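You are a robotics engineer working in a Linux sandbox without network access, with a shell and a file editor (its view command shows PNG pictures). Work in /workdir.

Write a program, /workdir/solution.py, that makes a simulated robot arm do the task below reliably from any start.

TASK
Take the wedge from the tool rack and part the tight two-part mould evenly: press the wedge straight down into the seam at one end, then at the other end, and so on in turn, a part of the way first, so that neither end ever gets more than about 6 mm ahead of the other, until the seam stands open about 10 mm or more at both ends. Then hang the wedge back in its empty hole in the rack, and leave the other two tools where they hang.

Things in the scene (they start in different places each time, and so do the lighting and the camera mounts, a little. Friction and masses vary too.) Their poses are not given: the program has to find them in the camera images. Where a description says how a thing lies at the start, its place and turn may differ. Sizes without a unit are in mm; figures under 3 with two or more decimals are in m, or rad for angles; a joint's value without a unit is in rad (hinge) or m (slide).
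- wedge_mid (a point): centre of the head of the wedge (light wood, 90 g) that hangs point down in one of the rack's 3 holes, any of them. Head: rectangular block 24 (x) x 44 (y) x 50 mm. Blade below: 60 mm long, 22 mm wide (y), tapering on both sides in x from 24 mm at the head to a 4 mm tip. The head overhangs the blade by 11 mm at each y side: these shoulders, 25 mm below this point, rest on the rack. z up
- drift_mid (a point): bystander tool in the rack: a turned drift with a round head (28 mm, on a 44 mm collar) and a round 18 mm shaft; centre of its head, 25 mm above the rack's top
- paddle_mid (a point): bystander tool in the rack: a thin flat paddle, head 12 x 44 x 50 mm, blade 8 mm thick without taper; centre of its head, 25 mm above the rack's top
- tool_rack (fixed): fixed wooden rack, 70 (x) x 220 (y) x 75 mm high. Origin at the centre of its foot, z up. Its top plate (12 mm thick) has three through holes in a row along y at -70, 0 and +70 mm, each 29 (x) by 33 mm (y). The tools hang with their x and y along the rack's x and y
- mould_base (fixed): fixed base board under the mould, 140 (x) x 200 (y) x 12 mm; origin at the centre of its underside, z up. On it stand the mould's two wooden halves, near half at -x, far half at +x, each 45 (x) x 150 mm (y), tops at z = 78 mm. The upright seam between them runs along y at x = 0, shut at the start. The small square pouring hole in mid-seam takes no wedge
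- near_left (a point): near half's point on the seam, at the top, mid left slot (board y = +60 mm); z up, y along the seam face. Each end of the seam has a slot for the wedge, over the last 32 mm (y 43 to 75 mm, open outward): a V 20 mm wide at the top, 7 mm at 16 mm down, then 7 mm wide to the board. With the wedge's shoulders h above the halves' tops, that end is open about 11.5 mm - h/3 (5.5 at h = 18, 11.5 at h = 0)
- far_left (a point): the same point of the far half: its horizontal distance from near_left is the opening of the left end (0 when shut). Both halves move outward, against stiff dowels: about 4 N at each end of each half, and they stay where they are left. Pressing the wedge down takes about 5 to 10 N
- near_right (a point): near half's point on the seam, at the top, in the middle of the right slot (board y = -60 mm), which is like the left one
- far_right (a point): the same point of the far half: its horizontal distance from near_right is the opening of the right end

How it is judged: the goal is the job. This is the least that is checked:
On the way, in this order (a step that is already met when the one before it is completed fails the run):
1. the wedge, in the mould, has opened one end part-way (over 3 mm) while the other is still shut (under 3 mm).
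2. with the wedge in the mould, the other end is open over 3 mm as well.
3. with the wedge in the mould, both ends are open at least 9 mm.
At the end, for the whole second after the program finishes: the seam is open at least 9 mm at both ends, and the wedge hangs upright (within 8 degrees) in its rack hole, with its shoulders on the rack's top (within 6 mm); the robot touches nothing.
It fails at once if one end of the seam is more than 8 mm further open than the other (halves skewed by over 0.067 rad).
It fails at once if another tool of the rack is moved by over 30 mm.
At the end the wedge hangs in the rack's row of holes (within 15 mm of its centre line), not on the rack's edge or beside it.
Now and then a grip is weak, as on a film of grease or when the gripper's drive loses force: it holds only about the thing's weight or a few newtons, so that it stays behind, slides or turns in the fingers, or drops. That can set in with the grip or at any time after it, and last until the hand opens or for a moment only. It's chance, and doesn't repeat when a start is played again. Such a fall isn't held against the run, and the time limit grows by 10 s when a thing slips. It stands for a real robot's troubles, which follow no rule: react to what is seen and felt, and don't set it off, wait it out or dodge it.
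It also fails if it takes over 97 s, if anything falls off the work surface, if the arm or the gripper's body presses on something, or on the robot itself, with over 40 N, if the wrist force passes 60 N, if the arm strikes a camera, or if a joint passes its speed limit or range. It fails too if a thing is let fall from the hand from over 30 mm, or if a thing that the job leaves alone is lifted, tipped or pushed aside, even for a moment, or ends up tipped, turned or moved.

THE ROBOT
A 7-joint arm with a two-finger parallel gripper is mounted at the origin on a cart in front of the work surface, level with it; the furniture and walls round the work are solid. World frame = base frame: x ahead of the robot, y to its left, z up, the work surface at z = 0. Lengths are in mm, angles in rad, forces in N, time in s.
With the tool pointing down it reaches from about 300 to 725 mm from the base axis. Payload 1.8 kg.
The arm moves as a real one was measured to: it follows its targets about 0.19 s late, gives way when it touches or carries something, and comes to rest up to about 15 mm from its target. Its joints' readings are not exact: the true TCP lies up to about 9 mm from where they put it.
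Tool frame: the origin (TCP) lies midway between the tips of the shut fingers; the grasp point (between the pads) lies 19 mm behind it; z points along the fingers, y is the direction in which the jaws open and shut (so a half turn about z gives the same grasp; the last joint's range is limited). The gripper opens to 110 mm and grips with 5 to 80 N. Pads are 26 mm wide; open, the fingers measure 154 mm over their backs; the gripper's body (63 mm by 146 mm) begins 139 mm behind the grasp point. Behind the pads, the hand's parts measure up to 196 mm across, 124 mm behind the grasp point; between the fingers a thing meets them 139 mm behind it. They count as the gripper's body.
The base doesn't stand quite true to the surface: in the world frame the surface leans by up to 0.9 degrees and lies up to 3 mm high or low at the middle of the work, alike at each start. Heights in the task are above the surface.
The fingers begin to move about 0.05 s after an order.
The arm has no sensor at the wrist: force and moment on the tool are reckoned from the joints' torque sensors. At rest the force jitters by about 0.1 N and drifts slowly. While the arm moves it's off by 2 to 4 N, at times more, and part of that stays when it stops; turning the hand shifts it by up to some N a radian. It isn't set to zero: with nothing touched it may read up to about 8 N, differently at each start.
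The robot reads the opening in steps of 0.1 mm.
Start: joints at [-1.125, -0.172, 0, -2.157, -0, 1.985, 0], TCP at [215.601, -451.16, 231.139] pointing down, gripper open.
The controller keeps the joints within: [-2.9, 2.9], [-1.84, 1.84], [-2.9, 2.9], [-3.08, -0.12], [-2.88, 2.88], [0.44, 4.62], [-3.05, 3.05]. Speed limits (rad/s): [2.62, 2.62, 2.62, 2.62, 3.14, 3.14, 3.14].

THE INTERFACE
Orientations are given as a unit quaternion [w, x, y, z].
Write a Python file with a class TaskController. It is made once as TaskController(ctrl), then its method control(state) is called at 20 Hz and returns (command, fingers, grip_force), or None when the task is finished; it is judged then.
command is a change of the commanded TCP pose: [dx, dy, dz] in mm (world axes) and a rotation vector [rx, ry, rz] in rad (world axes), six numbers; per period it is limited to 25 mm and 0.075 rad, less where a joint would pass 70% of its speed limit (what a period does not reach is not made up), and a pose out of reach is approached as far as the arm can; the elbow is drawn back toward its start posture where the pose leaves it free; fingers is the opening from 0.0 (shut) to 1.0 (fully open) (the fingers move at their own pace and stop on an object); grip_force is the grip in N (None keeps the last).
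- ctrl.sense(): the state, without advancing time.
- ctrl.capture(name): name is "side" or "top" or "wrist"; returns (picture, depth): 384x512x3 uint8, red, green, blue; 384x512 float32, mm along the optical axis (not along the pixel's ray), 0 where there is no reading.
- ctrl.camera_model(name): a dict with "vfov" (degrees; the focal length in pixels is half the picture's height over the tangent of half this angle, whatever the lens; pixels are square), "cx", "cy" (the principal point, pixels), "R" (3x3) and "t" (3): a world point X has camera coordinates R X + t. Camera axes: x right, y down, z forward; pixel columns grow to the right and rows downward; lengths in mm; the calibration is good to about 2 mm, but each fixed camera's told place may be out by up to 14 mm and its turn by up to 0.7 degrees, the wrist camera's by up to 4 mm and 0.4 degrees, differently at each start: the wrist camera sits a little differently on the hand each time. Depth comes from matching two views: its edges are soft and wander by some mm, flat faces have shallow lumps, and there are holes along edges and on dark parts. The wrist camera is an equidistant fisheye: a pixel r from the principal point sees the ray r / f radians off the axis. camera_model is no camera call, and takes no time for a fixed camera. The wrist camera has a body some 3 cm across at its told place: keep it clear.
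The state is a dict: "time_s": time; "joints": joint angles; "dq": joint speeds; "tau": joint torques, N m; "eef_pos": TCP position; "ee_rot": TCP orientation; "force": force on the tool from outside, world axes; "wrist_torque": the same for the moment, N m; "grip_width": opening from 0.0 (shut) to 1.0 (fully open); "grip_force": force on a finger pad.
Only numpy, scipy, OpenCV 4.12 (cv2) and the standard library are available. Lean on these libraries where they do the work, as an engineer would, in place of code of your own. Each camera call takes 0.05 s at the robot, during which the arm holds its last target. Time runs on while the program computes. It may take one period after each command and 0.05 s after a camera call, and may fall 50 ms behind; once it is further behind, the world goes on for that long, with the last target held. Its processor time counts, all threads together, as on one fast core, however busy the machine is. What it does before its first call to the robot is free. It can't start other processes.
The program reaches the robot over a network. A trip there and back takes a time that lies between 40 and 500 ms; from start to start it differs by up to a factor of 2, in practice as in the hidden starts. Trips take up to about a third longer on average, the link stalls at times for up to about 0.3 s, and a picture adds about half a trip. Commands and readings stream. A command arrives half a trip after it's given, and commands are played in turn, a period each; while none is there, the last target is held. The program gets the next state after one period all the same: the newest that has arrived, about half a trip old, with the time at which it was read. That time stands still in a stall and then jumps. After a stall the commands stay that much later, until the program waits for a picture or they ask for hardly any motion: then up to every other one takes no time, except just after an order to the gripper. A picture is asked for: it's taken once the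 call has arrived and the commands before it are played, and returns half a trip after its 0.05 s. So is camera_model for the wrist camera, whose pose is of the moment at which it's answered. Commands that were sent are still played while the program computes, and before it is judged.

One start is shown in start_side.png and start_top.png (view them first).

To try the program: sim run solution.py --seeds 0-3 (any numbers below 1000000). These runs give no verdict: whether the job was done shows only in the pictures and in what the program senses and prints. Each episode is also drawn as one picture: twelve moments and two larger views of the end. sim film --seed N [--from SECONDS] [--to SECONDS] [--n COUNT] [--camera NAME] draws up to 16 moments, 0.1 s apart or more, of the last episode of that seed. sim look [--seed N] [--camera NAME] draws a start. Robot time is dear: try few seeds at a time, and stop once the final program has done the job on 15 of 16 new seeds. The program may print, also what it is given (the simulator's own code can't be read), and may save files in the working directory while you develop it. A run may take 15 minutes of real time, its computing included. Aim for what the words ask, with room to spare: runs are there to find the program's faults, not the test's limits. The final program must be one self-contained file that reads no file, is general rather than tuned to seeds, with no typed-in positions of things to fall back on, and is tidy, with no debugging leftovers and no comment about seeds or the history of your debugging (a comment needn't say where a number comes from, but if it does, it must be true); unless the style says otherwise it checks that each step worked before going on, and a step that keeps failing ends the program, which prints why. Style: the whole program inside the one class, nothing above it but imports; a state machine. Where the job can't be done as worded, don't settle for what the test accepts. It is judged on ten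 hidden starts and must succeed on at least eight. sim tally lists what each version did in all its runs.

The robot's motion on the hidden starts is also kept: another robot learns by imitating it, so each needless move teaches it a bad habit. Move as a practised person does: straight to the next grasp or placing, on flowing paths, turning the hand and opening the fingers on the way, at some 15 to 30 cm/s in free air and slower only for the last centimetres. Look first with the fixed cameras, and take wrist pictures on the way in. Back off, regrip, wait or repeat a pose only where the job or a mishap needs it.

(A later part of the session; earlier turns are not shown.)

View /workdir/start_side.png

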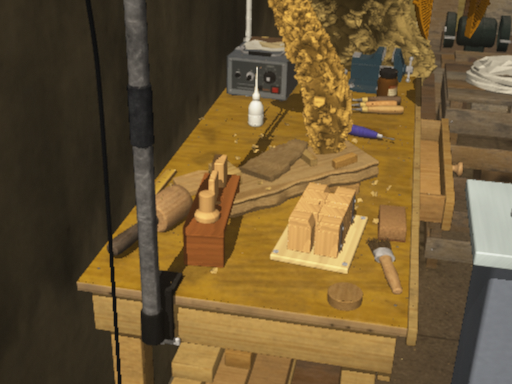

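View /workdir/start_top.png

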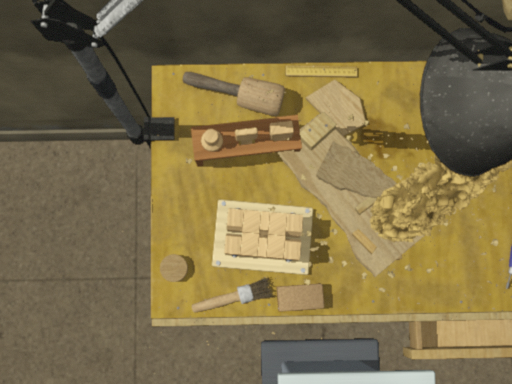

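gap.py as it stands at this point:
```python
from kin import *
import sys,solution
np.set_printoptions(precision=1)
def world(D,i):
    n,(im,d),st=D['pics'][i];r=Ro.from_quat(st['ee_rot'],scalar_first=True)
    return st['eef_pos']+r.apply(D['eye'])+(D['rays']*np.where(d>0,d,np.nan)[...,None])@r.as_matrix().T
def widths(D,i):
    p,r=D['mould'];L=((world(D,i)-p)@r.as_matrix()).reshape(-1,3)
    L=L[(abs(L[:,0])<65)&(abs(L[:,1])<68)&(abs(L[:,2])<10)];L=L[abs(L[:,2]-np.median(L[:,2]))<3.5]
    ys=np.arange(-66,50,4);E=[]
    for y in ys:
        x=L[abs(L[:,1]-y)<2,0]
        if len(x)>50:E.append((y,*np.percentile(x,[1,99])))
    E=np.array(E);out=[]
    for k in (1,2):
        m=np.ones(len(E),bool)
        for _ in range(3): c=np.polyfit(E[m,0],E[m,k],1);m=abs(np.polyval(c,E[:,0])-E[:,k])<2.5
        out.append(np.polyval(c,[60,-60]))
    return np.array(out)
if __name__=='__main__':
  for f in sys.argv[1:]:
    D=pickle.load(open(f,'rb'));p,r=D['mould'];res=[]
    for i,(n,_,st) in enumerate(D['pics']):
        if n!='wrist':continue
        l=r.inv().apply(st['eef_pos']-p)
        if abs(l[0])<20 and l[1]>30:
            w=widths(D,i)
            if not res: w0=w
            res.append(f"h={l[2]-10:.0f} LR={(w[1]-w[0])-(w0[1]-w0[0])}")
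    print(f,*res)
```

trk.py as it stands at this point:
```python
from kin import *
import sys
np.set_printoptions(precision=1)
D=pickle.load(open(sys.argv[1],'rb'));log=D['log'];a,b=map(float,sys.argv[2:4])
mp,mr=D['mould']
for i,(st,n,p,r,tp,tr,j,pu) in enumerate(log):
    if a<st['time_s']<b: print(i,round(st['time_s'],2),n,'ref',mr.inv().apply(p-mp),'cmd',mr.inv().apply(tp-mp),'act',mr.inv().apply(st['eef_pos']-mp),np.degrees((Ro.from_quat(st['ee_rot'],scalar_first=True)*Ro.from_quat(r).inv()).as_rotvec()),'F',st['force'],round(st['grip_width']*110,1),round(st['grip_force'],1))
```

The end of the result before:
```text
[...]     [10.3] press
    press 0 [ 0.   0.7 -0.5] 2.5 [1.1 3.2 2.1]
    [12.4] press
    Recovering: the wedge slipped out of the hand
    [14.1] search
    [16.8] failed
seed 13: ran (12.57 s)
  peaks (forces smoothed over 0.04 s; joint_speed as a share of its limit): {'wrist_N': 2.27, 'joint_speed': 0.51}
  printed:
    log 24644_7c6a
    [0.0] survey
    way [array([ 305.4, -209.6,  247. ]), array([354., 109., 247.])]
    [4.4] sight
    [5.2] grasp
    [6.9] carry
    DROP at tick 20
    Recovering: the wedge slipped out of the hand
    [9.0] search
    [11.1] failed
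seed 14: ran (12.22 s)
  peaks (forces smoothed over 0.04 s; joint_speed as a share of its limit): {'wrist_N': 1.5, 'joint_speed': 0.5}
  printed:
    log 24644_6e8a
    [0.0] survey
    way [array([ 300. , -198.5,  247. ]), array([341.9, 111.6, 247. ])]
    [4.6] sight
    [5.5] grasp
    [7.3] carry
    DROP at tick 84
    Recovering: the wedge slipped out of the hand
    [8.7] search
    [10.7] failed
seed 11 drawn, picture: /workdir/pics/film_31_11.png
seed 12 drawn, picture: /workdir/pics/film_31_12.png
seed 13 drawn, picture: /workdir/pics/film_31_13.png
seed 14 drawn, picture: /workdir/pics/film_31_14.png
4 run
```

```bash
cd /workdir; python -c "
from gap import *
ims=[]
for t in ('1917','998a','7c6a','6e8a'):
    D=pickle.load(open(f'data/r24644_{t}.pkl','rb'))
    W=world(D,-1);ims.append(np.hstack([D['pics'][-1][1][0][...,::-1],col(W[...,2],0,140)]))
cv2.imwrite('a.png',np.vstack(ims))
"; python trk.py data/r24644_6e8a.pkl 7 9 | cut -c1-20,60- | awk 'NR%2'
```

View /workdir/a.png

```text
110 7.01 grasp ref [.5] act [177.7  45.8  25.2] [-0.   0.1  0.1] F [ 0.6  1.2 -0.4] 46.0 0.0
112 7.1 grasp ref [15] act [178.   46.1  19.4] [-0.   0.1  0.1] F [ 0.5  1.2 -0.9] 46.0 0.0
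114 7.2 grasp ref [15] act [178.5  45.9  15. ] [0.  0.1 0.1] F [1.7 0.2 0.1] 46.0 0.0
116 7.29 grasp ref [.5] act [178.5  45.6  13.1] [0.  0.1 0.1] F [2.3 1.1 0.1] 37.0 0.0
118 7.41 carry ref [.9] act [178.5  45.7  12.7] [0.  0.1 0.1] F [ 1.9  0.9 -0.4] 21.8 50.0
120 7.51 carry ref [.8] act [178.4  45.7  12.7] [0.  0.1 0.1] F [ 1.8  1.  -0.1] 21.8 50.0
122 7.61 carry ref [.9] act [178.5  45.8  12.7] [0.  0.1 0.1] F [ 1.8  1.  -0.3] 23.6 5.7
124 7.71 carry ref [.6] act [178.4  45.8  12.7] [-0.   0.1  0.1] F [ 1.8  0.8 -0.8] 23.7 4.5
126 7.77 carry ref [.5] act [178.5  45.7  12.7] [-0.   0.1  0.1] F [ 1.7  0.8 -0.5] 23.7 4.5
128 7.9 carry ref [12] act [178.4  45.8  12.8] [-0.   0.1 -0. ] F [ 1.9  0.9 -0.5] 23.7 4.5
130 8.02 carry ref [.2] act [178.4  45.8  13.1] [-0.  -0.  -0.5] F [ 1.8  1.1 -1.1] 23.7 4.5
132 8.11 carry ref [.4] act [178.6  45.8  14.7] [-0.  -0.2 -1.2] F [ 2.   1.4 -1.6] 23.7 4.5
134 8.22 carry ref [.6] act [178.5  45.8  20.9] [-0.1 -0.4 -2.3] F [ 2.7  1.4 -3.4] 23.6 4.5
136 8.32 carry ref [.1] act [178.7  46.   32.3] [-0.2 -0.8 -3.9] F [ 0.3  1.9 -1.8] 23.5 4.5
138 8.42 carry ref [. ] act [178.8  46.3  48.8] [-0.3 -1.3 -5.8] F [ 1.9  1.3 -2. ] 22.2 4.3
140 8.51 carry ref [ act [178.6  46.8  66.3] [-0.3 -1.6 -6.8] F [ 2.5  2.4 -0.9] 4.1 0.0
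142 8.62 carry ref [ act [175.5  47.5  84.9] [-0.2 -1.8 -6.7] F [ 1.7  1.5 -0.3] 0.4 0.0
144 8.7 search ref [ act [170.8  48.4  95.7] [-0.2 -1.8 -6.2] F [2.1 1.5 0.4] 0.4 0.0
146 8.78 search ref 6.2] act [163.9  50.  102.1] [-0.  -1.8 -5.3] F [ 2.2  2.4 -0.4] 0.4 0.0
148 8.88 search ref 3. ] act [149.6  51.9 104.6] [-0.1 -1.3 -2.5] F [ 2.5  2.  -2. ] 0.4 0.0
150 8.98 search ref 9.1] act [132.2  55.1 103.7] [ 0.1 -0.9  2. ] F [ 2.5  1.9 -0.6] 0.4 0.0
```

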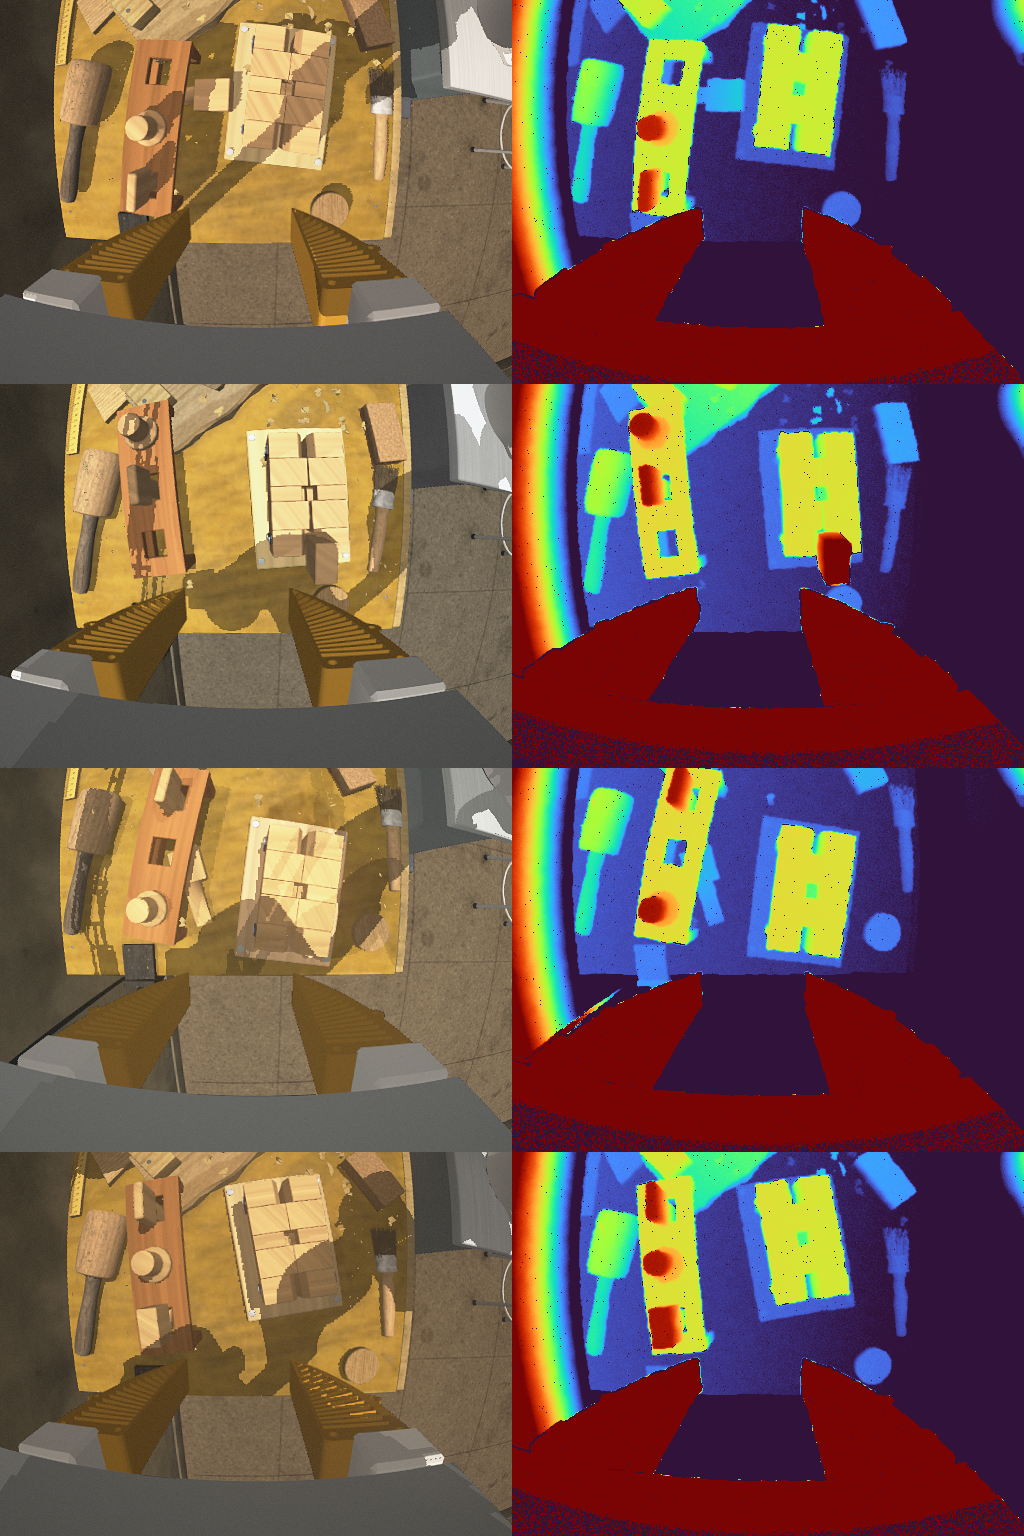

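```bash
cd /workdir; cat > solution.py <<'E'
"""Parts a two-part mould evenly with a wedge from the tool rack, then hangs the wedge back."""
from itertools import permutations, product

import cv2
import numpy as np
from scipy.optimize import least_squares
from scipy.spatial.transform import Rotation, Slerp


class TaskController:
    """A state machine: each state_* generator yields commands and returns the next state's name.

    survey -> sight -> grasp -> carry -> press (four times) -> stow -> hang -> release -> done
    After a slip: regrip, or search -> (pick_up -> rehang ->) sight.

    A pose is a pair (position in mm, Rotation). The wedge's pose is that of the top of its
    head; a site is the pose of a slot or of the rack's hole, at the level of its rim.
    """

    PERIOD = 0.05
    MAX_SETBACKS = 3

    # The things (mm, N).
    HEAD_HALF = (12.0, 22.0)
    HEAD_HEIGHT = 50.0
    BLADE_LENGTH = 60.0
    BLADE_HALF_WIDTH = 11.0
    WEDGE_WEIGHT = 0.9
    RACK_HALF = (35.0, 110.0)
    RACK_HEIGHT = 75.0
    HOLE_PITCH = 70.0
    MOULD_HALF = (45.0, 75.0)
    MOULD_HEIGHT = 78.0
    SLOT_Y = 61.0
    FULL_OPENING = 11.5    # with the shoulders on the mould
    TAPER = 3.0            # depth of pressing per unit of opening

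    # The plan: the end of the seam and its opening after each press.
    PRESSES = ((1, 4.6), (-1, 8.0), (1, FULL_OPENING), (-1, FULL_OPENING))
    MAX_PUSH = 16.0
    CLEARANCE = 26.0       # of the wedge's tip over the mould and the rack
    GRIP_DEPTH = 40.0      # of the fingertips below the top of the head
    GRIP_FORCE = 50.0
    JAW_SPAN = 110.0
    EMPTY_GAP = 12.0
    DOWN = Rotation.from_matrix([[0, -1, 0], [-1, 0, 0], [0, 0, -1]])   # the hand in the wedge's frame

    # The arm (SI units): modified DH rows (a, d, twist in quarter turns) and its fitted response.
    LINKS = ((0, 0.333, 0), (0, 0, -1), (0, 0.316, 1), (0.0825, 0, 1),
             (-0.0825, 0.384, -1), (0, 0, 1), (0.088, 0, 1))
    FLANGE_REACH, TOOL_REACH = 0.107, 0.3483
    JOINT_STIFFNESS = np.diag([40.0, 30, 50, 25, 35, 30, 10])
    JOINT_DAMPING = np.diag([5.5, 8.3, 6.5, 5.9, 4.8, 2.5, 1.4])
    FLANGE_STIFFNESS = np.diag([460.0, 460, 460, 16.4, 16.4, 16.4])
    FLANGE_DAMPING = np.diag([47.0, 47, 47, 2.4, 2.4, 2.4])
    JOINT_FRICTION = np.array([0.82, 1.09, 0.58, 0.85, 0.9, 0.96, 0.37])
    JOINT_BIAS = np.array([-0.37, 0.63, -0.39, 0.15, 0, 0, 0])
    ELBOW_PULL = 0.05
    LAG = 0.12             # the lag that is left, alike in all directions, so that paths keep their shape
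    MAX_JOINT_STEP = 0.065
    ACCELERATION = 500.0   # mm/s^2

    def __init__(self, ctrl):
        self.ctrl = ctrl
        self.jaws = self.JAW_SPAN      # ordered opening, mm
        self.push = 0.0                # downward force that the hand is to exert, N
        self.slack = np.zeros(7)       # each joint's friction, as a signed share of its full value
        self.resistance = 2.0          # push with which the wedge reaches its depth, N
        self.presses_done = 0
        self.mould_measured = False
        self.holding = False
        self.site = None               # where the wedge is, or is being taken
        self.setbacks = {}
        self.enter("survey")

    def enter(self, name):
        self.name = name
        self.steps = None if name in ("done", "failed") else getattr(self, "state_" + name)()

    def control(self, state):
        self.sensed = state
        while self.steps is not None:
            try:
                return next(self.steps), self.jaws / self.JAW_SPAN, self.GRIP_FORCE
            except StopIteration as end:
                self.enter(end.value)
        return None

    def retry(self, reason, next_state):
        """Counts a setback; the same one too often ends the program."""
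        self.setbacks[reason] = self.setbacks.get(reason, 0) + 1
        if self.setbacks[reason] > self.MAX_SETBACKS:
            print("Giving up:", reason)
            return "failed"
        print("Recovering:", reason)
        return next_state

    # ---- States of the job ----

    def state_survey(self):
        """Finds the mould, the wedge and the obstacles from above, and swings round to the rack."""
        self.pos, self.rot = self.target = self.hand_pose()
        self.q = self.sensed["joints"].copy()
        if not self.read_top_view():
            return self.retry("the mould and the three tools are not seen from above", "survey")
        model = self.ctrl.camera_model("wrist")
        self.wrist_rays = self.pixel_rays(model, fisheye=True) @ model["R"] @ self.rot.as_matrix()
        self.wrist_eye = self.rot.inv().apply(-model["t"] @ model["R"] - self.pos)
        self.wedge = self.shifted(self.hole, z=self.HEAD_HEIGHT)
        self.jaws = 80.0
        above = self.shifted(self.wedge, z=42)[0]
        yield from self.travel(self.way_round() + [above], self.wedge[1] * self.DOWN, 290, blend=200)
        return "sight"

    def state_sight(self):
        """Measures the upright wedge from above it, and the first time also the rack."""
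        yield from self.look()
        top = self.find_face(self.wedge, self.HEAD_HALF, 24 if self.site is None else 12)
        if top is not None and self.site is None:
            hole = self.find_hole((top[0] - [0, 0, self.HEAD_HEIGHT], self.hole[1]))
            if hole is not None:
                self.align_scene(hole)
                self.hole = self.site = hole
                self.wedge = top[0], hole[1]
        if top is None or self.site is None:
            return self.retry("the wedge is not seen below the hand", "sight" if self.site is None else "search")
        self.wedge = top[0], self.leaning(self.wedge[1], top[1])
        return "grasp"

    def state_grasp(self):
        """Grips the head of the upright wedge across its thickness."""
        way = [self.shifted(self.wedge, z=-self.GRIP_DEPTH)[0]]
        if self.pos[2] > self.wedge[0][2] + 20:
            way.insert(0, self.shifted(self.wedge, z=20)[0])
            self.jaws = 44.0
        yield from self.travel(way, self.wedge[1] * self.DOWN, 150, slow_zone=10)
        if not (yield from self.close_jaws(2 * self.HEAD_HALF[0])):
            return self.retry("the grip did not take", "regrip")
        self.held = np.array([0, 0, -self.GRIP_DEPTH]), self.DOWN.inv()
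        return self.next_job() if self.mould_measured else "carry"

    def state_carry(self):
        """Brings the wedge above the first slot and measures the mould from there."""
        yield from self.bring(self.slot(), self.BLADE_LENGTH + self.CLEARANCE)
        if not (yield from self.check_held()):
            return self.retry("the wedge slipped out of the hand", "search")
        mould = self.find_face(self.mould, self.MOULD_HALF, 20)
        if mould is None:
            return self.retry("the mould is not seen below the hand", "carry")
        self.mould, self.mould_measured = mould, True
        return "press"

    def state_press(self):
        """Presses the wedge into the next slot, to the depth that gives the planned opening."""
        slot = self.slot()
        height = (self.FULL_OPENING - self.PRESSES[self.presses_done][1]) * self.TAPER
        yield from self.bring(slot, height, push=self.resistance + (2.0 if height == 0 else 0.0))
        for _ in range(4):
            before = self.held
            if not (yield from self.check_held(in_contact=True)):
                return self.retry("the wedge slipped out of the hand", "search")
            across, along, short = self.offset_from(slot, height)
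            if max(abs(across), abs(along)) > 12 or height + short > 46:
                break
            deep_enough = short < 2.0
            self.presses_done += deep_enough
            if not self.grip_sound(before):
                return self.retry("the wedge slid in the fingers", "regrip")
            if deep_enough:
                if height > 0:
                    self.resistance = max(self.push + short * self.stiffness(), 1.5)
                return self.next_job()
            if self.push >= self.MAX_PUSH:
                break
            yield from self.ramp(min(self.MAX_PUSH, self.push + short * self.stiffness()))
        return self.retry("the wedge does not go into the slot", "back_out")

    def state_stow(self):
        """Brings the wedge above its hole and measures the rack afresh."""
        yield from self.bring(self.hole, self.BLADE_LENGTH + 18)
        if not (yield from self.check_held()):
            return self.retry("the wedge slipped out of the hand", "search")
        hole = self.find_hole(self.hole)
        if hole is not None:
            self.hole = hole[0], self.hole[1]
        return "hang"

    def state_hang(self):
        """Lowers the wedge until its shoulders rest on the rack."""
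        yield from self.bring(self.hole, 0.0, push=0.5)
        if not (yield from self.check_held(in_contact=True)):
            return self.retry("the wedge slipped out of the hand", "search")
        if self.offset_from(self.hole, 0.0)[2] > 8:
            return self.retry("the wedge does not go into its hole", "stow")
        return "release"

    def state_release(self):
        """Lets go, withdraws and checks that the wedge hangs in its hole."""
        self.jaws, self.holding = 50.0, False
        yield from self.ramp(0.0)
        yield from self.travel([self.pos + [0, 0, 65]], self.rot, 200)
        yield from self.look()
        top = self.find_face(self.shifted(self.hole, z=self.HEAD_HEIGHT), self.HEAD_HALF, 12)
        if top is None or not self.hangs(top):
            return self.retry("the wedge does not hang in its hole", "search")
        return "done"

    # ---- States of recovery ----

    def state_back_out(self):
        """Lifts a wedge that stuck, and sees how it sits in the fingers before the next try."""
        yield from self.bring(self.slot(), self.BLADE_LENGTH + self.CLEARANCE)
        if not (yield from self.check_held()):
            return self.retry("the wedge slipped out of the hand", "search")
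        return "press"

    def state_regrip(self):
        """Opens the fingers a little round the wedge, which a slot or the hole holds up."""
        if self.holding:
            self.wedge = self.held_pose()
        yield from self.ramp(0.0)
        self.jaws, self.holding = 34.0, False
        yield from self.look()
        top = self.find_face(self.wedge, self.HEAD_HALF, 12)
        if top is None:
            return self.retry("the wedge is not between the fingers", "search")
        self.wedge = top[0], self.leaning(self.wedge[1], top[1])
        return "grasp"

    def state_search(self):
        """Looks over the whole work for the lost wedge."""
        self.jaws, self.holding = 80.0, False
        tries = self.setbacks.get("the wedge is nowhere to be seen", 0)
        rack = self.shifted(self.hole, y=-self.hole_offset)[0]
        vantage = (self.mould[0] + rack) / 2 + [(-20, 75, 125), (-160, 75, 125), (-20, -10, 125), (-100, 150, 125)][tries]
        yield from self.travel([np.r_[self.pos[:2], vantage[2]], vantage], self.turns_to(self.DOWN), 220, blend=60)
        yield from self.look()
        wedge = self.find_lost_wedge()
        if wedge is None:
            return self.retry("the wedge is nowhere to be seen", "search")
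        self.wedge = wedge
        if wedge[1].as_matrix()[2, 2] < 0.75:
            return "pick_up"
        if self.presses_done == len(self.PRESSES) and self.hangs(wedge):
            return "done"
        yield from self.approach_upright()
        return "sight"

    def state_pick_up(self):
        """Grips the fallen wedge from the side, the hand leaning toward its head as far as there is room."""
        grip = self.plan_side_grip()
        if grip is None:
            return self.retry("the fallen wedge lies where the hand cannot grip it", "search")
        self.jaws = grip[2] + 22
        above = self.shifted(grip, z=-75)[0]
        level = max(above[2], self.pos[2] - 20)
        yield from self.travel([np.r_[above[:2], level], above], self.turns_to(grip[1]), 200, blend=40)
        yield from self.look()
        self.wedge = self.find_lost_wedge(self.wedge) or self.wedge
        pos, rot, width = self.plan_side_grip(grip) or grip
        yield from self.travel([pos - rot.apply([0, 0, 50]), pos], rot, 100, slow_zone=15)
        gripped = yield from self.close_jaws(width)
        if not gripped:
            self.jaws = width + 22
            yield from self.hold(5)
        self.held = self.centred_in_jaws(self.wedge)
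        yield from self.travel([pos - rot.apply([0, 0, 110])], rot, 120)
        return "rehang" if gripped else self.retry("the fallen wedge was missed", "search")

    def state_rehang(self):
        """Turns the wedge upright with the hand leaning toward the robot, and hangs it in the rack."""
        back = self.held[1].inv().apply([0, 0, -1])
        heading = Rotation.from_euler("z", np.pi - np.arctan2(back[1], back[0]))
        lean = Rotation.from_euler("y", max(np.arccos(back[2]) - 1.25, 0.0))
        site = self.hole[0], self.hole[1] * lean * heading
        above, rot = self.hand_for(site, self.BLADE_LENGTH + 25)
        high = above[2] + 45
        yield from self.travel([np.r_[self.pos[:2], high], np.r_[above[:2] - [60, 0], high], above], self.turns_to(rot), 150)
        yield from self.look()
        if self.jaw_gap() <= self.EMPTY_GAP:
            return self.retry("the wedge slipped out of the hand", "search")
        site = (self.find_hole(self.hole, 15) or self.hole)[0], site[1]
        way = [self.hand_for(site, height)[0] for height in (self.BLADE_LENGTH + 10, 10.0)]
        yield from self.travel(way, rot, 80, blend=10)
        yield from self.look(in_contact=True)
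        if self.offset_from(site, 10.0)[2] > 14 and self.jaw_gap() > self.EMPTY_GAP:
            return self.retry("the wedge does not go into its hole", "rehang")
        self.jaws, self.holding = self.jaw_gap() + 12, False
        yield from self.hold(8)
        away = self.pos - rot.apply([0, 0, 60])
        yield from self.travel([away, away + [0, 0, 70]], rot, 120)
        return "search"

    # ---- Handling the wedge ----

    @staticmethod
    def shifted(pose, x=0.0, y=0.0, z=0.0):
        return pose[0] + pose[1].apply([x, y, z]), pose[1]

    @staticmethod
    def leaning(expected, seen):
        """The expected orientation, leaning as the seen one does if that differs by more than noise."""
        lean = np.cross(expected.apply([0, 0, 1]), seen.apply([0, 0, 1]))
        return Rotation.from_rotvec(lean) * expected if np.linalg.norm(lean) > 0.05 else expected

    def next_job(self):
        return "press" if self.presses_done < len(self.PRESSES) else "stow"

    def slot(self):
        return self.shifted(self.mould, y=self.PRESSES[self.presses_done][0] * self.SLOT_Y)

    def jaw_gap(self):
        return self.sensed["grip_width"] * self.JAW_SPAN

    def held_pose(self):
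        pos, rot = self.hand_pose()
        return pos + rot.apply(self.held[0]), rot * self.held[1]

    def hand_for(self, site, height):
        """Hand pose that holds the wedge with its shoulders this high above a site."""
        rot = site[1] * self.held[1].inv()
        return self.shifted(site, z=height + self.HEAD_HEIGHT)[0] - rot.apply(self.held[0]), rot

    def offset_from(self, site, height):
        """How far the held wedge's shoulders are from this height above a site, in the site's frame."""
        shoulders = self.shifted(self.held_pose(), z=-self.HEAD_HEIGHT)[0]
        return site[1].inv().apply(shoulders - site[0]) - [0, 0, height]

    def hangs(self, wedge):
        x, y, z = self.hole[1].inv().apply(wedge[0] - self.hole[0])
        turn = abs((self.hole[1].inv() * wedge[1]).as_matrix())
        return max(abs(x), abs(y)) < 12 and abs(z - self.HEAD_HEIGHT) < 5 and turn[2, 2] > 0.993 and turn[0, 0] > 0.9

    def bring(self, site, height, push=None):
        """Draws the wedge straight out of its present site and takes it to a height at the given one."""
        clear, way = self.BLADE_LENGTH + self.CLEARANCE, []
        goal, rot = self.hand_for(site, height)
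        now = self.offset_from(site, 0.0)
        if np.linalg.norm(site[0] - self.site[0]) > 40:
            way.append(self.hand_for(self.site, clear)[0])
            if any(np.linalg.norm(end[0] - self.hole[0]) < 40 for end in (site, self.site)):
                way.append(self.hand_for(self.shifted(self.hole, x=-70), clear)[0])
            if height < self.BLADE_LENGTH:
                way.append(self.hand_for(site, clear)[0])
        elif now[2] > self.BLADE_LENGTH + 12 > height:
            way.append(self.hand_for(site, self.BLADE_LENGTH + 8)[0])
        self.site = site
        yield from self.travel(way + [goal], rot, 240, slow_zone=0 if push is None else 22, push=push)

    def close_jaws(self, width):
        """Shuts the fingers; true once they are felt to hold something of this width firmly."""
        self.jaws = 0.0
        for _ in range(30):
            yield from self.hold(1)
            if self.sensed["grip_force"] > 0.7 * self.GRIP_FORCE:
                self.holding = abs(self.jaw_gap() - width) < 7
                break
        return self.holding

    def check_held(self, in_contact=False):
        """Measures how the wedge sits in the fingers; false if it is gone."""
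        if self.jaw_gap() <= self.EMPTY_GAP:
            return False
        yield from self.look(in_contact)
        if self.jaw_gap() <= self.EMPTY_GAP:
            return False
        pos, rot = self.hand_pose()
        top = self.find_face(self.held_pose(), self.HEAD_HALF, 14, reach=36)
        if top is not None:
            self.held = rot.inv().apply(top[0] - pos), self.leaning(self.DOWN.inv(), rot.inv() * top[1])
        return True

    def grip_sound(self, before):
        """Whether the wedge still sits firmly, deeply and straight in the fingers."""
        return (abs(self.held[0][2] - before[0][2]) < 5 and -self.held[0][2] > self.GRIP_DEPTH - 12
                and (self.held[1] * self.DOWN).magnitude() < 0.12
                and self.sensed["grip_force"] > 0.5 * self.GRIP_FORCE)

    def approach_upright(self):
        """Moves above a wedge that was found standing, and notes the site that holds it."""
        ways_round = [self.wedge[1], self.wedge[1] * Rotation.from_euler("z", np.pi)]
        self.wedge = self.wedge[0], max(ways_round, key=lambda rot: rot.apply([0, 1, 0]) @ [-0.6, 1, 0])
        shoulders = self.shifted(self.wedge, z=-self.HEAD_HEIGHT)[0]
        self.site = np.r_[shoulders[:2], self.hole[0][2]], self.hole[1]
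        yield from self.travel([self.shifted(self.wedge, z=42)[0]], self.wedge[1] * self.DOWN, 200)

    def centred_in_jaws(self, wedge):
        """Pose in the hand of a wedge whose head the shutting fingers have centred."""
        pos, rot = self.hand_pose()
        head = rot.inv().apply(self.shifted(wedge, z=-self.HEAD_HEIGHT / 2)[0] - pos) * [1, 0, 1]
        return self.shifted((head, rot.inv() * wedge[1]), z=self.HEAD_HEIGHT / 2)

    def plan_side_grip(self, like=None):
        """(position, orientation, width) of the most leaning clear grip on the fallen wedge's head."""
        frame = self.wedge[1].as_matrix()
        across = int(abs(frame[2, 0]) > abs(frame[2, 1]))
        axis, side = frame[:, 2], frame[:, 1 - across] * np.sign(frame[2, 1 - across])
        width, depth = 2 * self.HEAD_HALF[across], self.HEAD_HALF[1 - across]
        points = self.cloud[::2, ::2].reshape(-1, 3)
        points = np.vstack([points[points[:, 2] < min(self.pos[2] - 10, 150)], self.scene[self.scene[:, 2] > 40][::2]])
        points = points[self.wedge_distance(self.wedge[1].inv().apply(points - self.wedge[0])) > 7]
        options = []
        for lean, along in product(np.radians([45, 35, 25, 15, 0]), (25.0, 15.0, 35.0)):
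            back = np.cos(lean) * side + np.sin(lean) * axis
            camera = np.cos(lean) * axis - np.sin(lean) * side
            rot = Rotation.from_matrix(np.column_stack([camera, np.cross(camera, back), -back]))
            pos = self.wedge[0] - along * axis - min(depth - 6 - 13 * np.sin(lean), 8) * back
            if back[2] < 0.6 or (like is not None and (rot * like[1].inv()).magnitude() > 0.3):
                continue
            x, y, z = rot.inv().apply(points - pos).T
            fingers = (z < 1) & (abs(x) < 16) & (abs(y) < width / 2 + 19 - np.maximum(z, -124) * 0.2)
            body = (z < -118) & (abs(x) < 40) & (abs(y) < 104)
            wrist = (z < -190) & (x > -65) & (x < 100) & (abs(y) < 65)
            options.append((np.count_nonzero(fingers | body | wrist) - 15 * lean, pos, rot))
        if not options:
            return None
        hits, pos, rot = min(options, key=lambda option: option[0])
        return (pos, rot, width) if hits < 25 else None

    # ---- Motion ----

    def hand_pose(self):
        return self.sensed["eef_pos"].copy(), Rotation.from_quat(np.roll(self.sensed["ee_rot"], -1))

    def way_round(self):
        """Corners of a path that passes inside whatever stands tall between the hand and the rack."""
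        bearing = np.arctan2(self.scene[:, 1], self.scene[:, 0])
        start, goal = (np.arctan2(point[1], point[0]) for point in (self.pos, self.hole[0]))
        tall = (self.scene[:, 2] > 160) & (bearing > start) & (bearing < goal)
        if np.count_nonzero(tall) < 100:
            return []
        radius = np.hypot(self.scene[tall, 0], self.scene[tall, 1])
        near = radius <= np.percentile(radius, 2)
        reach = max(radius[near].max() - 105, 310) / np.cos(0.45)
        return [np.array([reach * np.cos(angle), reach * np.sin(angle), self.pos[2] + 15])
                for angle in np.median(bearing[tall][near]) + [-0.45, 0.45]]

    def turns_to(self, goal):
        """Orientations that lead to the goal by way of hand down, within the last joint's range."""
        def heading(rot):
            jaw = rot.apply([0, 1, 0])
            return (np.arctan2(jaw[0], -jaw[1]) + np.pi - 0.45) % (2 * np.pi) - np.pi + 0.45

        ends = [Rotation.from_euler("z", -heading(rot)) * rot for rot in (self.rot, goal)]
        shares = np.linspace(0, 1, 9)
        headings = np.linspace(heading(self.rot), heading(goal), len(shares))
        return (Rotation.from_euler("z", headings[:, None]) * Slerp([0, 1], Rotation.concatenate(ends))(shares))[1:]

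    def arm_model(self):
        """The tool's Jacobian, its give per joint torque, and the damping to be cancelled."""
        frame, axes, origins = np.eye(4), [], []
        for (a, d, twist), angle in zip(self.LINKS, self.q):
            ct, st, ca, sa = np.cos(angle), np.sin(angle), 1 - abs(twist), twist
            frame = frame @ [[ct, -st, 0, a], [st * ca, ct * ca, -sa, -d * sa],
                             [st * sa, ct * sa, ca, d * ca], [0, 0, 0, 1]]
            axes.append(frame[:3, 2])
            origins.append(frame[:3, 3])
        axes, origins = np.array(axes), np.array(origins)
        tool, flange = (np.vstack([np.cross(axes, origins[-1] + reach * axes[-1] - origins).T, axes.T])
                        for reach in (self.TOOL_REACH, self.FLANGE_REACH))
        stiffness = self.JOINT_STIFFNESS + flange.T @ self.FLANGE_STIFFNESS @ flange
        damping = self.JOINT_DAMPING + flange.T @ self.FLANGE_DAMPING @ flange
        return tool, tool @ np.linalg.inv(stiffness), damping - self.LAG * stiffness

    def stiffness(self):
        """The tool's vertical stiffness, N/mm."""
        tool, give, _ = self.arm_model()
        return 1e-3 / (give[2] @ tool[2])

    def static_torque(self, tool):
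        return self.JOINT_FRICTION * self.slack - self.JOINT_BIAS - tool[2] * self.push

    def step(self, pos, rot):
        """One command toward a pose. It leads the pose by as much as friction and load hold the arm back."""
        tool, give, damping = self.arm_model()
        inverse = np.linalg.pinv(tool)
        self.dq = inverse @ np.r_[(pos - self.pos) / 1e3, (rot * self.rot.inv()).as_rotvec()]
        self.dq -= self.ELBOW_PULL * self.q[2] * (np.eye(7) - inverse @ tool)[:, 2]
        self.q, self.pos, self.rot = self.q + self.dq, pos, rot
        self.slack = np.clip(self.slack + np.clip(self.dq / 0.001, -0.5, 0.5),
                             np.minimum(self.slack, -1), np.maximum(self.slack, 1))
        lead = give @ (self.static_torque(tool) + damping @ self.dq / self.PERIOD)
        last, self.target = self.target, (pos + 1e3 * lead[:3], Rotation.from_rotvec(lead[3:]) * rot)
        return np.r_[self.target[0] - last[0], (self.target[1] * last[1].inv()).as_rotvec()]

    def resync(self):
        """Starts the next move from where the free arm has really come to rest."""
        self.pos, self.rot = self.hand_pose()
        self.q = self.sensed["joints"].copy()
        tool, give, _ = self.arm_model()
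        lead = np.r_[(self.target[0] - self.pos) / 1e3, (self.target[1] * self.rot.inv()).as_rotvec()]
        self.slack += np.linalg.pinv(give * self.JOINT_FRICTION) @ (lead - give @ self.static_torque(tool))

    def hold(self, periods):
        for _ in range(periods):
            yield self.step(self.pos, self.rot)

    def ramp(self, push):
        for level in np.linspace(self.push, push, 7)[1:]:
            self.push = level
            yield self.step(self.pos, self.rot)

    @staticmethod
    def rounded_path(corners, blend):
        """Evenly spaced points of a polyline with rounded corners, and their distances along it."""
        path, t = [corners[0]], np.linspace(0, 1, 20)[:, None]
        for i in range(1, len(corners) - 1):
            before, corner, after = corners[i - 1:i + 2]
            shares = 1.0 if i == 1 else 0.5, 1.0 if i == len(corners) - 2 else 0.5
            a, b = (corner + (end - corner) * min(share, blend / (np.linalg.norm(end - corner) + 1e-6))
                    for end, share in zip((before, after), shares))
            path.extend((1 - t) ** 2 * a + 2 * t * (1 - t) * corner + t ** 2 * b)
        path = np.array(path + [corners[-1]])
        along = np.r_[0, np.cumsum(np.linalg.norm(np.diff(path, axis=0), axis=1) + 1e-6)]
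        even = np.linspace(0, along[-1], 200)
        return np.column_stack([np.interp(even, along, column) for column in path.T]), even

    def schedule(self, path, along, top_speed):
        """Distance along the path at each period, within the speed and acceleration limits."""
        spacing = along[1]
        bend = np.linalg.norm(np.gradient(np.gradient(path, spacing, axis=0), spacing, axis=0), axis=1)
        speed = np.minimum(top_speed, np.sqrt(self.ACCELERATION / (bend + 1e-9)))
        speed[[0, -1]] = 0
        speed = np.sqrt((speed ** 2 + 2 * self.ACCELERATION * abs(along[:, None] - along)).min(axis=1))
        times = np.r_[0, np.cumsum(2 * spacing / (speed[1:] + speed[:-1]))]
        ticks = np.arange(-2 * self.PERIOD, times[-1] + 3 * self.PERIOD, self.PERIOD)
        return np.convolve(np.interp(ticks, times, along), np.ones(3) / 3, "valid")

    def travel(self, points, rot, speed, blend=30.0, slow_zone=0.0, push=None):
        """Flows through the points, turning to rot on the way; brakes if the wedge leaves the hand."""
        corners = [self.pos] + points
        path, along = self.rounded_path(corners, blend)
        length = along[-1]
        keys = Rotation.concatenate([self.rot, rot])
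        turning = Slerp(np.linspace(0, 1, len(keys)), keys)
        angle = (keys[1:] * keys[:-1].inv()).magnitude().sum()
        # The hand turns between the first and the last straight, where it is clear of things.
        first, last = (max(np.linalg.norm(a - b) - blend, 0) for a, b in (corners[:2], corners[-2:]))
        span = (first, length - last) if len(points) > 1 and first + last < 0.8 * length else (0, length)
        turn_speed = 0.6 * (span[1] - span[0]) / (angle + 1e-9)
        top_speed = np.where((along >= span[0]) & (along <= span[1]), min(speed, turn_speed), speed)
        plan = self.schedule(path, along, np.where(along > length - slow_zone, np.minimum(top_speed, 55), top_speed))
        carried = -self.WEDGE_WEIGHT if self.holding else 0.0
        ease = min(15.0, length / 2.1)
        pushes = [0, ease, length - ease, length], [self.push, carried, carried, carried if push is None else push]
        tick, pace = 0.0, 1.0
        while tick < len(plan) - 1 and pace > 0.05:
            tick += pace
            at = np.interp(tick, np.arange(len(plan)), plan)
            share = np.interp(at, span, [0, 1])
            self.push = np.interp(at, *pushes)
            yield self.step(np.array([np.interp(at, along, column) for column in path.T]),
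                            turning(min(share ** 2 * (3 - 2 * share), 1.0)))
            if self.holding and self.jaw_gap() <= self.EMPTY_GAP:
                pace -= 0.2
            else:
                pace = np.clip(pace * self.MAX_JOINT_STEP / (abs(self.dq).max() + 1e-9), 0.1, min(pace + 0.1, 1.0))

    # ---- Vision ----

    @staticmethod
    def pixel_rays(model, fisheye=False):
        """Each pixel's ray in the camera's frame, per unit of depth."""
        focal = 192 / np.tan(np.radians(model["vfov"]) / 2)
        x, y = np.meshgrid((np.arange(512) - model["cx"]) / focal, (np.arange(384) - model["cy"]) / focal)
        angle = np.hypot(x, y) + 1e-9
        gain = np.tan(angle) / angle if fisheye else 1.0
        return np.dstack([x * gain, y * gain, np.ones_like(x)])

    @staticmethod
    def cells(points):
        """Indices of points in a 3 mm grid over the arm's reach."""
        return tuple(np.clip((points[:, :2] + 800) / 3, 0, 533).astype(int).T)

    def height_map(self, points):
        heights = np.full((534, 534), -100, np.float32)
        np.maximum.at(heights, self.cells(points), points[:, 2].astype(np.float32))
        return heights

    def blobs(self, points):
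        """The points in groups that are connected as seen from above."""
        grid, cells = np.zeros((534, 534), np.uint8), self.cells(points)
        grid[cells] = 1
        labels = cv2.connectedComponents(grid)[1][cells]
        return [points[labels == label] for label in np.flatnonzero(np.bincount(labels) > 20)]

    def read_top_view(self):
        """Finds the mould by its outline and the wedge as the largest of three heads in a row."""
        model, depth = self.ctrl.camera_model("top"), self.ctrl.capture("top")[1]
        scene = ((self.pixel_rays(model) * depth[..., None])[depth > 0] - model["t"]) @ model["R"]
        radius = np.hypot(scene[:, 0], scene[:, 1])
        self.scene = scene = scene[(radius > 280) & (radius < 900)]
        low = scene[abs(scene[:, 2]) < 45][::7]
        counts, levels = np.histogram(low[:, 2], 30)
        table, design = np.array([0, 0, levels[counts.argmax()] + 1.5]), np.c_[low[:, :2], np.ones(len(low))]
        for tolerance in (8, 5, 4, 3):
            keep = abs(design @ table - low[:, 2]) < tolerance
            table = np.linalg.lstsq(design[keep], low[keep, 2], rcond=None)[0]
        scene[:, 2] -= scene[:, :2] @ table[:2] + table[2]

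        boxes = [cv2.minAreaRect(blob[:, :2].astype(np.float32))
                 for blob in self.blobs(scene[abs(scene[:, 2] - self.MOULD_HEIGHT) < 16])]
        boxes = [(abs(np.sort(box[1]) / 2 - self.MOULD_HALF).max(), box) for box in boxes]
        head_top = self.RACK_HEIGHT + self.HEAD_HEIGHT
        heads = [(blob[:, :2].mean(axis=0), len(blob))
                 for blob in self.blobs(scene[abs(scene[:, 2] - head_top + 3.5) < 13.5]) if len(blob) < 500]
        rows = [(abs(np.linalg.norm(c[0] - a[0]) - 2 * self.HOLE_PITCH) + np.linalg.norm(a[0] + c[0] - 2 * b[0]), (a, b, c))
                for a, b, c in permutations(heads, 3) if a[0][1] < c[0][1]]
        box_error, box = min(boxes, key=lambda item: item[0], default=(np.inf, None))
        row_error, row = min(rows, key=lambda item: item[0], default=(np.inf, None))
        if box_error > 12 or row_error > 25:
            return False

        centre, size, angle = box
        yaw = (angle + (180 if size[0] > size[1] else 90)) % 180 - 90
        self.mould = np.r_[centre, self.MOULD_HEIGHT], Rotation.from_euler("z", yaw, degrees=True)
        index = int(np.argmax([count for _, count in row]))
        along = row[2][0] - row[0][0]
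        self.hole_offset = (index - 1) * self.HOLE_PITCH
        self.hole = np.r_[row[index][0], self.RACK_HEIGHT], Rotation.from_euler("z", np.arctan2(-along[0], along[1]))
        return True

    def align_scene(self, hole):
        """Moves what the top camera saw onto the wrist camera's better measure of the rack."""
        tilt = Rotation.from_rotvec(np.cross([0, 0, 1], hole[1].apply([0, 0, 1])))
        self.scene = hole[0] + (self.scene - self.hole[0]) @ tilt.as_matrix().T
        self.mould = hole[0] + tilt.apply(self.mould[0] - self.hole[0]), tilt * self.mould[1]

    def look(self, in_contact=False):
        """Lets the arm arrive and takes a point cloud with the wrist camera."""
        yield from self.hold(5)
        depth = self.ctrl.capture("wrist")[1]
        self.sensed = self.ctrl.sense()
        pos, rot = self.hand_pose()
        in_hand = self.wrist_rays * np.where(depth > 0, depth, np.nan)[..., None]
        self.cloud = pos + rot.apply(self.wrist_eye) + in_hand @ rot.as_matrix().T
        if not in_contact:
            self.resync()

    def find_face(self, guess, half, margin, reach=16):
        """Pose of the flat rectangle of these half sizes near the guessed pose, or None."""
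        origin, frame = guess
        local = (self.cloud - origin) @ frame.as_matrix()
        near = (abs(local[..., 0]) < half[0] + margin) & (abs(local[..., 1]) < half[1] + margin)
        points = local[near]
        counts, levels = np.histogram(points[:, 2], np.arange(-reach, reach + 1, 2.0))
        counts = np.convolve(counts, np.ones(3), "same")
        if counts.max() < 200:
            return None
        plane, design = np.array([0, 0, levels[counts.argmax()] + 1]), np.c_[points[:, :2], np.ones(len(points))]
        for tolerance in (5, 4, 3, 2.5, 2.5):
            keep = abs(design @ plane - points[:, 2]) < tolerance
            plane = np.linalg.lstsq(design[keep], points[keep, 2], rcond=None)[0]
        mask = np.zeros(near.shape, np.uint8)
        mask[near] = keep
        for operation in (cv2.MORPH_CLOSE, cv2.MORPH_OPEN):
            mask = cv2.morphologyEx(mask, operation, np.ones((3, 3)))
        outlines = cv2.findContours(mask, cv2.RETR_EXTERNAL, cv2.CHAIN_APPROX_NONE)[0]
        if not outlines:
            return None
        columns, rows = max(outlines, key=len)[:, 0].T
        edge = local[rows, columns]
        edge = edge[abs(edge[:, :2] @ plane[:2] + plane[2] - edge[:, 2]) < 4][:, :2]
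        edge = edge[(abs(edge) - half).max(axis=1) < margin - 2]
        if len(edge) < 30:
            return None
        seen_half = np.array(half) - 1.4   # soft depth edges make a face look smaller

        def misfit(fit):
            c, s = np.cos(fit[2] / 50), np.sin(fit[2] / 50)
            return (abs((edge - fit[:2]) @ [[c, -s], [s, c]]) - seen_half).max(axis=1)

        starts = (0, 0), edge.min(axis=0) + seen_half, (edge.min(axis=0) + edge.max(axis=0)) / 2
        fits = (least_squares(misfit, np.r_[start, 0.0], loss="cauchy", f_scale=1.5, max_nfev=15) for start in starts)
        x, y, turn = min(fits, key=lambda fit: fit.cost).x
        tilt = Rotation.from_rotvec([np.arctan(plane[1]), -np.arctan(plane[0]), 0])
        return origin + frame.apply([x, y, plane @ [x, y, 1]]), frame * tilt * Rotation.from_euler("z", turn / 50)

    def find_hole(self, guess, margin=8):
        """Pose of the wedge's hole from the outline of the rack's top, or None."""
        rack = self.find_face(self.shifted(guess, y=-self.hole_offset), self.RACK_HALF, margin)
        hole = rack and self.shifted(rack, y=self.hole_offset)
        return hole if hole and np.linalg.norm(hole[0] - guess[0]) < margin else None

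    def wedge_distance(self, points):
        """Rough signed distance to the wedge's surface, of points in its frame."""
        x, y, below = abs(points[:, 0]), abs(points[:, 1]), -points[:, 2] - self.HEAD_HEIGHT
        head = np.max([x - self.HEAD_HALF[0], y - self.HEAD_HALF[1], below, points[:, 2]], axis=0)
        blade = np.max([x - self.HEAD_HALF[0] + below / (2 * self.TAPER), y - self.BLADE_HALF_WIDTH,
                        below - self.BLADE_LENGTH, -below - 10], axis=0)
        return np.minimum(head, blade)

    def find_lost_wedge(self, guess=None):
        """Fits the wedge's shape to whatever stands out from the scene as it was at the start."""
        seen = self.cloud.reshape(-1, 3)
        seen = seen[(seen[:, 2] < 185) & (np.linalg.norm(seen - (self.hole[0] + self.mould[0]) / 2, axis=1) < 330)]
        seen = seen[self.rot.inv().apply(seen - self.pos)[:, 2] > 10]
        old = self.scene[self.scene[:, 2] < 145]
        own_place = (abs(self.hole[1].inv().apply(old - self.hole[0])[:, :2]) < [35, 36]).all(axis=1)
        old[own_place, 2] = np.minimum(old[own_place, 2], self.hole[0][2])
        ground = cv2.dilate(cv2.medianBlur(self.height_map(old), 3), np.ones((5, 5)))[self.cells(seen)]
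        blobs = [blob for blob in self.blobs(seen[(seen[:, 2] > ground + 9) & (ground > -50)]) if len(blob) > 150]
        surface = cv2.dilate(self.height_map(seen), np.ones((3, 3)))
        body = np.mgrid[-12:13:6, -22:23:5.5, -110:1:5].reshape(3, -1).T
        body = body[self.wedge_distance(body) <= 0]
        fits = []
        for blob in sorted(blobs, key=len)[-2:]:
            points = blob[::len(blob) // 300 + 1]
            for start in [guess] if guess else self.wedge_guesses(points):
                def pose(move):
                    return start[0] + move[:3], Rotation.from_rotvec(move[3:] / 40) * start[1]

                def misfit(move):
                    pos, rot = pose(move)
                    return self.wedge_distance((points - pos) @ rot.as_matrix())

                fit = least_squares(misfit, np.zeros(6), loss="cauchy", f_scale=2.0, max_nfev=20)
                pos, rot = pose(fit.x)
                solid = pos + rot.apply(body)
                heights = surface[self.cells(solid)]
                buried = self.hole[1].inv().apply(solid - self.hole[0])[:, 2] < -self.RACK_HEIGHT - 6
                impossible = np.mean(buried | ((solid[:, 2] > heights + 5) & (heights > -50)))
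                fits.append((len(blob) * (np.mean(1 / (1 + (fit.fun / 2) ** 2)) - 4 * impossible), pos, rot))
        score, pos, rot = max(fits, key=lambda fit: fit[0], default=(0, None, None))
        return (pos, rot) if score > 200 else None

    def wedge_guesses(self, points):
        """Standing, leaning and lying poses from which to fit the wedge to some points."""
        centre = points.mean(axis=0)
        main = np.linalg.svd(points[:, :2] - centre[:2], full_matrices=False)[2][0]
        for quarter, (tilt, roll) in product(range(4), ((0, 0), (45, 0), (45, 90), (90, 0), (90, 90))):
            rot = Rotation.from_euler("ZYZ", [np.degrees(np.arctan2(main[1], main[0])) + 90 * quarter, tilt, roll], degrees=True)
            yield centre + rot.apply([0, 0, 30]) - [0, 0, 16], rot
E
cat > devtail.py <<'E'

import pickle, os, time, traceback
np.set_printoptions(precision=1,suppress=True,linewidth=200)
Base=TaskController
class Spy:
    def __init__(s,c): s.c=c; s.pics=[]
    def sense(s): return s.c.sense()
    def camera_model(s,n): return s.c.camera_model(n)
    def capture(s,n):
        r=s.c.capture(n); s.pics.append([n,r,s.c.sense()]); return r
class TaskController(Base):
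    def __init__(s,c): s.log=[]; s.sensed={'time_s':0}; s.tag=f"{int(time.time())%10**5}_{os.urandom(2).hex()}"; print('log',s.tag); Base.__init__(s,Spy(c))
    def enter(s,n): print(f"[{s.sensed['time_s']:.1f}] {n}"); Base.enter(s,n)
    def resync(s):
        p,r=s.hand_pose(); print('    err',p-s.pos,np.degrees((r*s.rot.inv()).as_rotvec()),'q',s.sensed['joints']); Base.resync(s)
    def check_held(s,in_contact=False):
        r=yield from Base.check_held(s,in_contact)
        if r: print('    at',s.offset_from(s.site,0),'held',s.held[0],round(np.degrees((s.held[1]*s.DOWN).magnitude())),'push',round(s.push,1),'grip',round(s.sensed['grip_force']))
        return r
    def find_hole(s,g,m=8):
        h=Base.find_hole(s,g,m); print('    hole shift',h and h[0]-g[0]); return h
    def find_lost_wedge(s,g=None):
        h=Base.find_lost_wedge(s,g); print('    found',h and (h[0],h[1].as_matrix()[:,2]*10,h[1].as_matrix()[:,0]*10)); return h
    def plan_side_grip(s,g=None):
        h=Base.plan_side_grip(s,g); print('    grip',h and (h[0],h[1].as_matrix()[:,2]*10,h[2])); return h
    def control(s,st):
        try: out=Base.control(s,st)
        except Exception: traceback.print_exc(file=__import__('sys').stdout); out=None
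        if out is None: s.dump()
        else: s.log.append((st,s.name,s.pos,s.rot.as_quat(),s.target[0],s.target[1].as_quat(),s.jaws,s.push))
        return out
    def dump(s): pickle.dump(dict(log=s.log,pics=s.ctrl.pics,rays=s.wrist_rays.astype('f4'),eye=s.wrist_eye,mould=s.mould,scene=s.scene,off=s.hole_offset,hole=s.hole),open(f'/workdir/data/r{s.tag}.pkl','wb'))
E
cat > off.py <<'E'
from gap import *
import time
for t in ('1917','998a','7c6a','6e8a'):
    D=pickle.load(open(f'data/r24644_{t}.pkl','rb'));c=solution.TaskController(None)
    c.scene=D['scene'];sc=c.scene;c.hole_offset=D['off']
    H=[b for b in c.blobs(sc[abs(sc[:,2]-121.5)<13.5]) if len(b)<500];h=min((b[:,:2].mean(0) for b in H),key=lambda m:np.linalg.norm(m-D['hole'][0][:2]))
    c.hole=np.r_[h,75],D['hole'][1];c.mould=D['mould'];c.align_scene(D['hole']);c.hole=D['hole'];c.mould=D['mould']
    c.sensed=D['pics'][-1][2];c.pos,c.rot=c.hand_pose();c.cloud=world(D,-1)
    t0=time.time();w=c.find_lost_wedge();print(t,time.time()-t0,w and (w[0],w[1].as_matrix().T*10),'hole',c.hole[0])
    if w and w[1].as_matrix()[2,2]<.75:
        c.wedge=w;g=c.plan_side_grip();print('  grip',g and (g[0],g[1].as_matrix().T*10,g[2]))
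E
python off.py
```

```text
1917 0.19580888748168945 (array([516.5, 199.4,  27.5]), array([[ 2. , -0.2,  9.8],
       [ 0.3, 10. ,  0.2],
       [-9.8,  0.2,  2. ]])) hole [600.7 167.4  76.7]
  grip (array([540.4, 198.9,  23.9]), array([[-9.2,  0.3, -4. ],
       [ 0.3, 10. ,  0.2],
       [ 4. ,  0.1, -9.2]]), 44.0)
998a 0.3644142150878906 (array([438.7, 279.2, 149.4]), array([[-10. ,  -0.6,  -0.3],
       [  0.6,  -9.9,   1.6],
       [ -0.4,   1.6,   9.9]])) hole [633.8 263.7  84. ]
7c6a 0.20702290534973145 (array([595.5, 244.4,  21.8]), array([[  0.3,  -0.4, -10. ],
       [  9.6,   2.8,   0.2],
       [  2.8,  -9.6,   0.4]])) hole [609.  239.7  81.8]
  grip None
6e8a 0.35663580894470215 (array([628.8, 287.4, 132.4]), array([[10. ,  0.8,  0.2],
       [-0.8, 10. , -0.2],
       [-0.2,  0.1, 10. ]])) hole [628.3 287.7  82.4]
```

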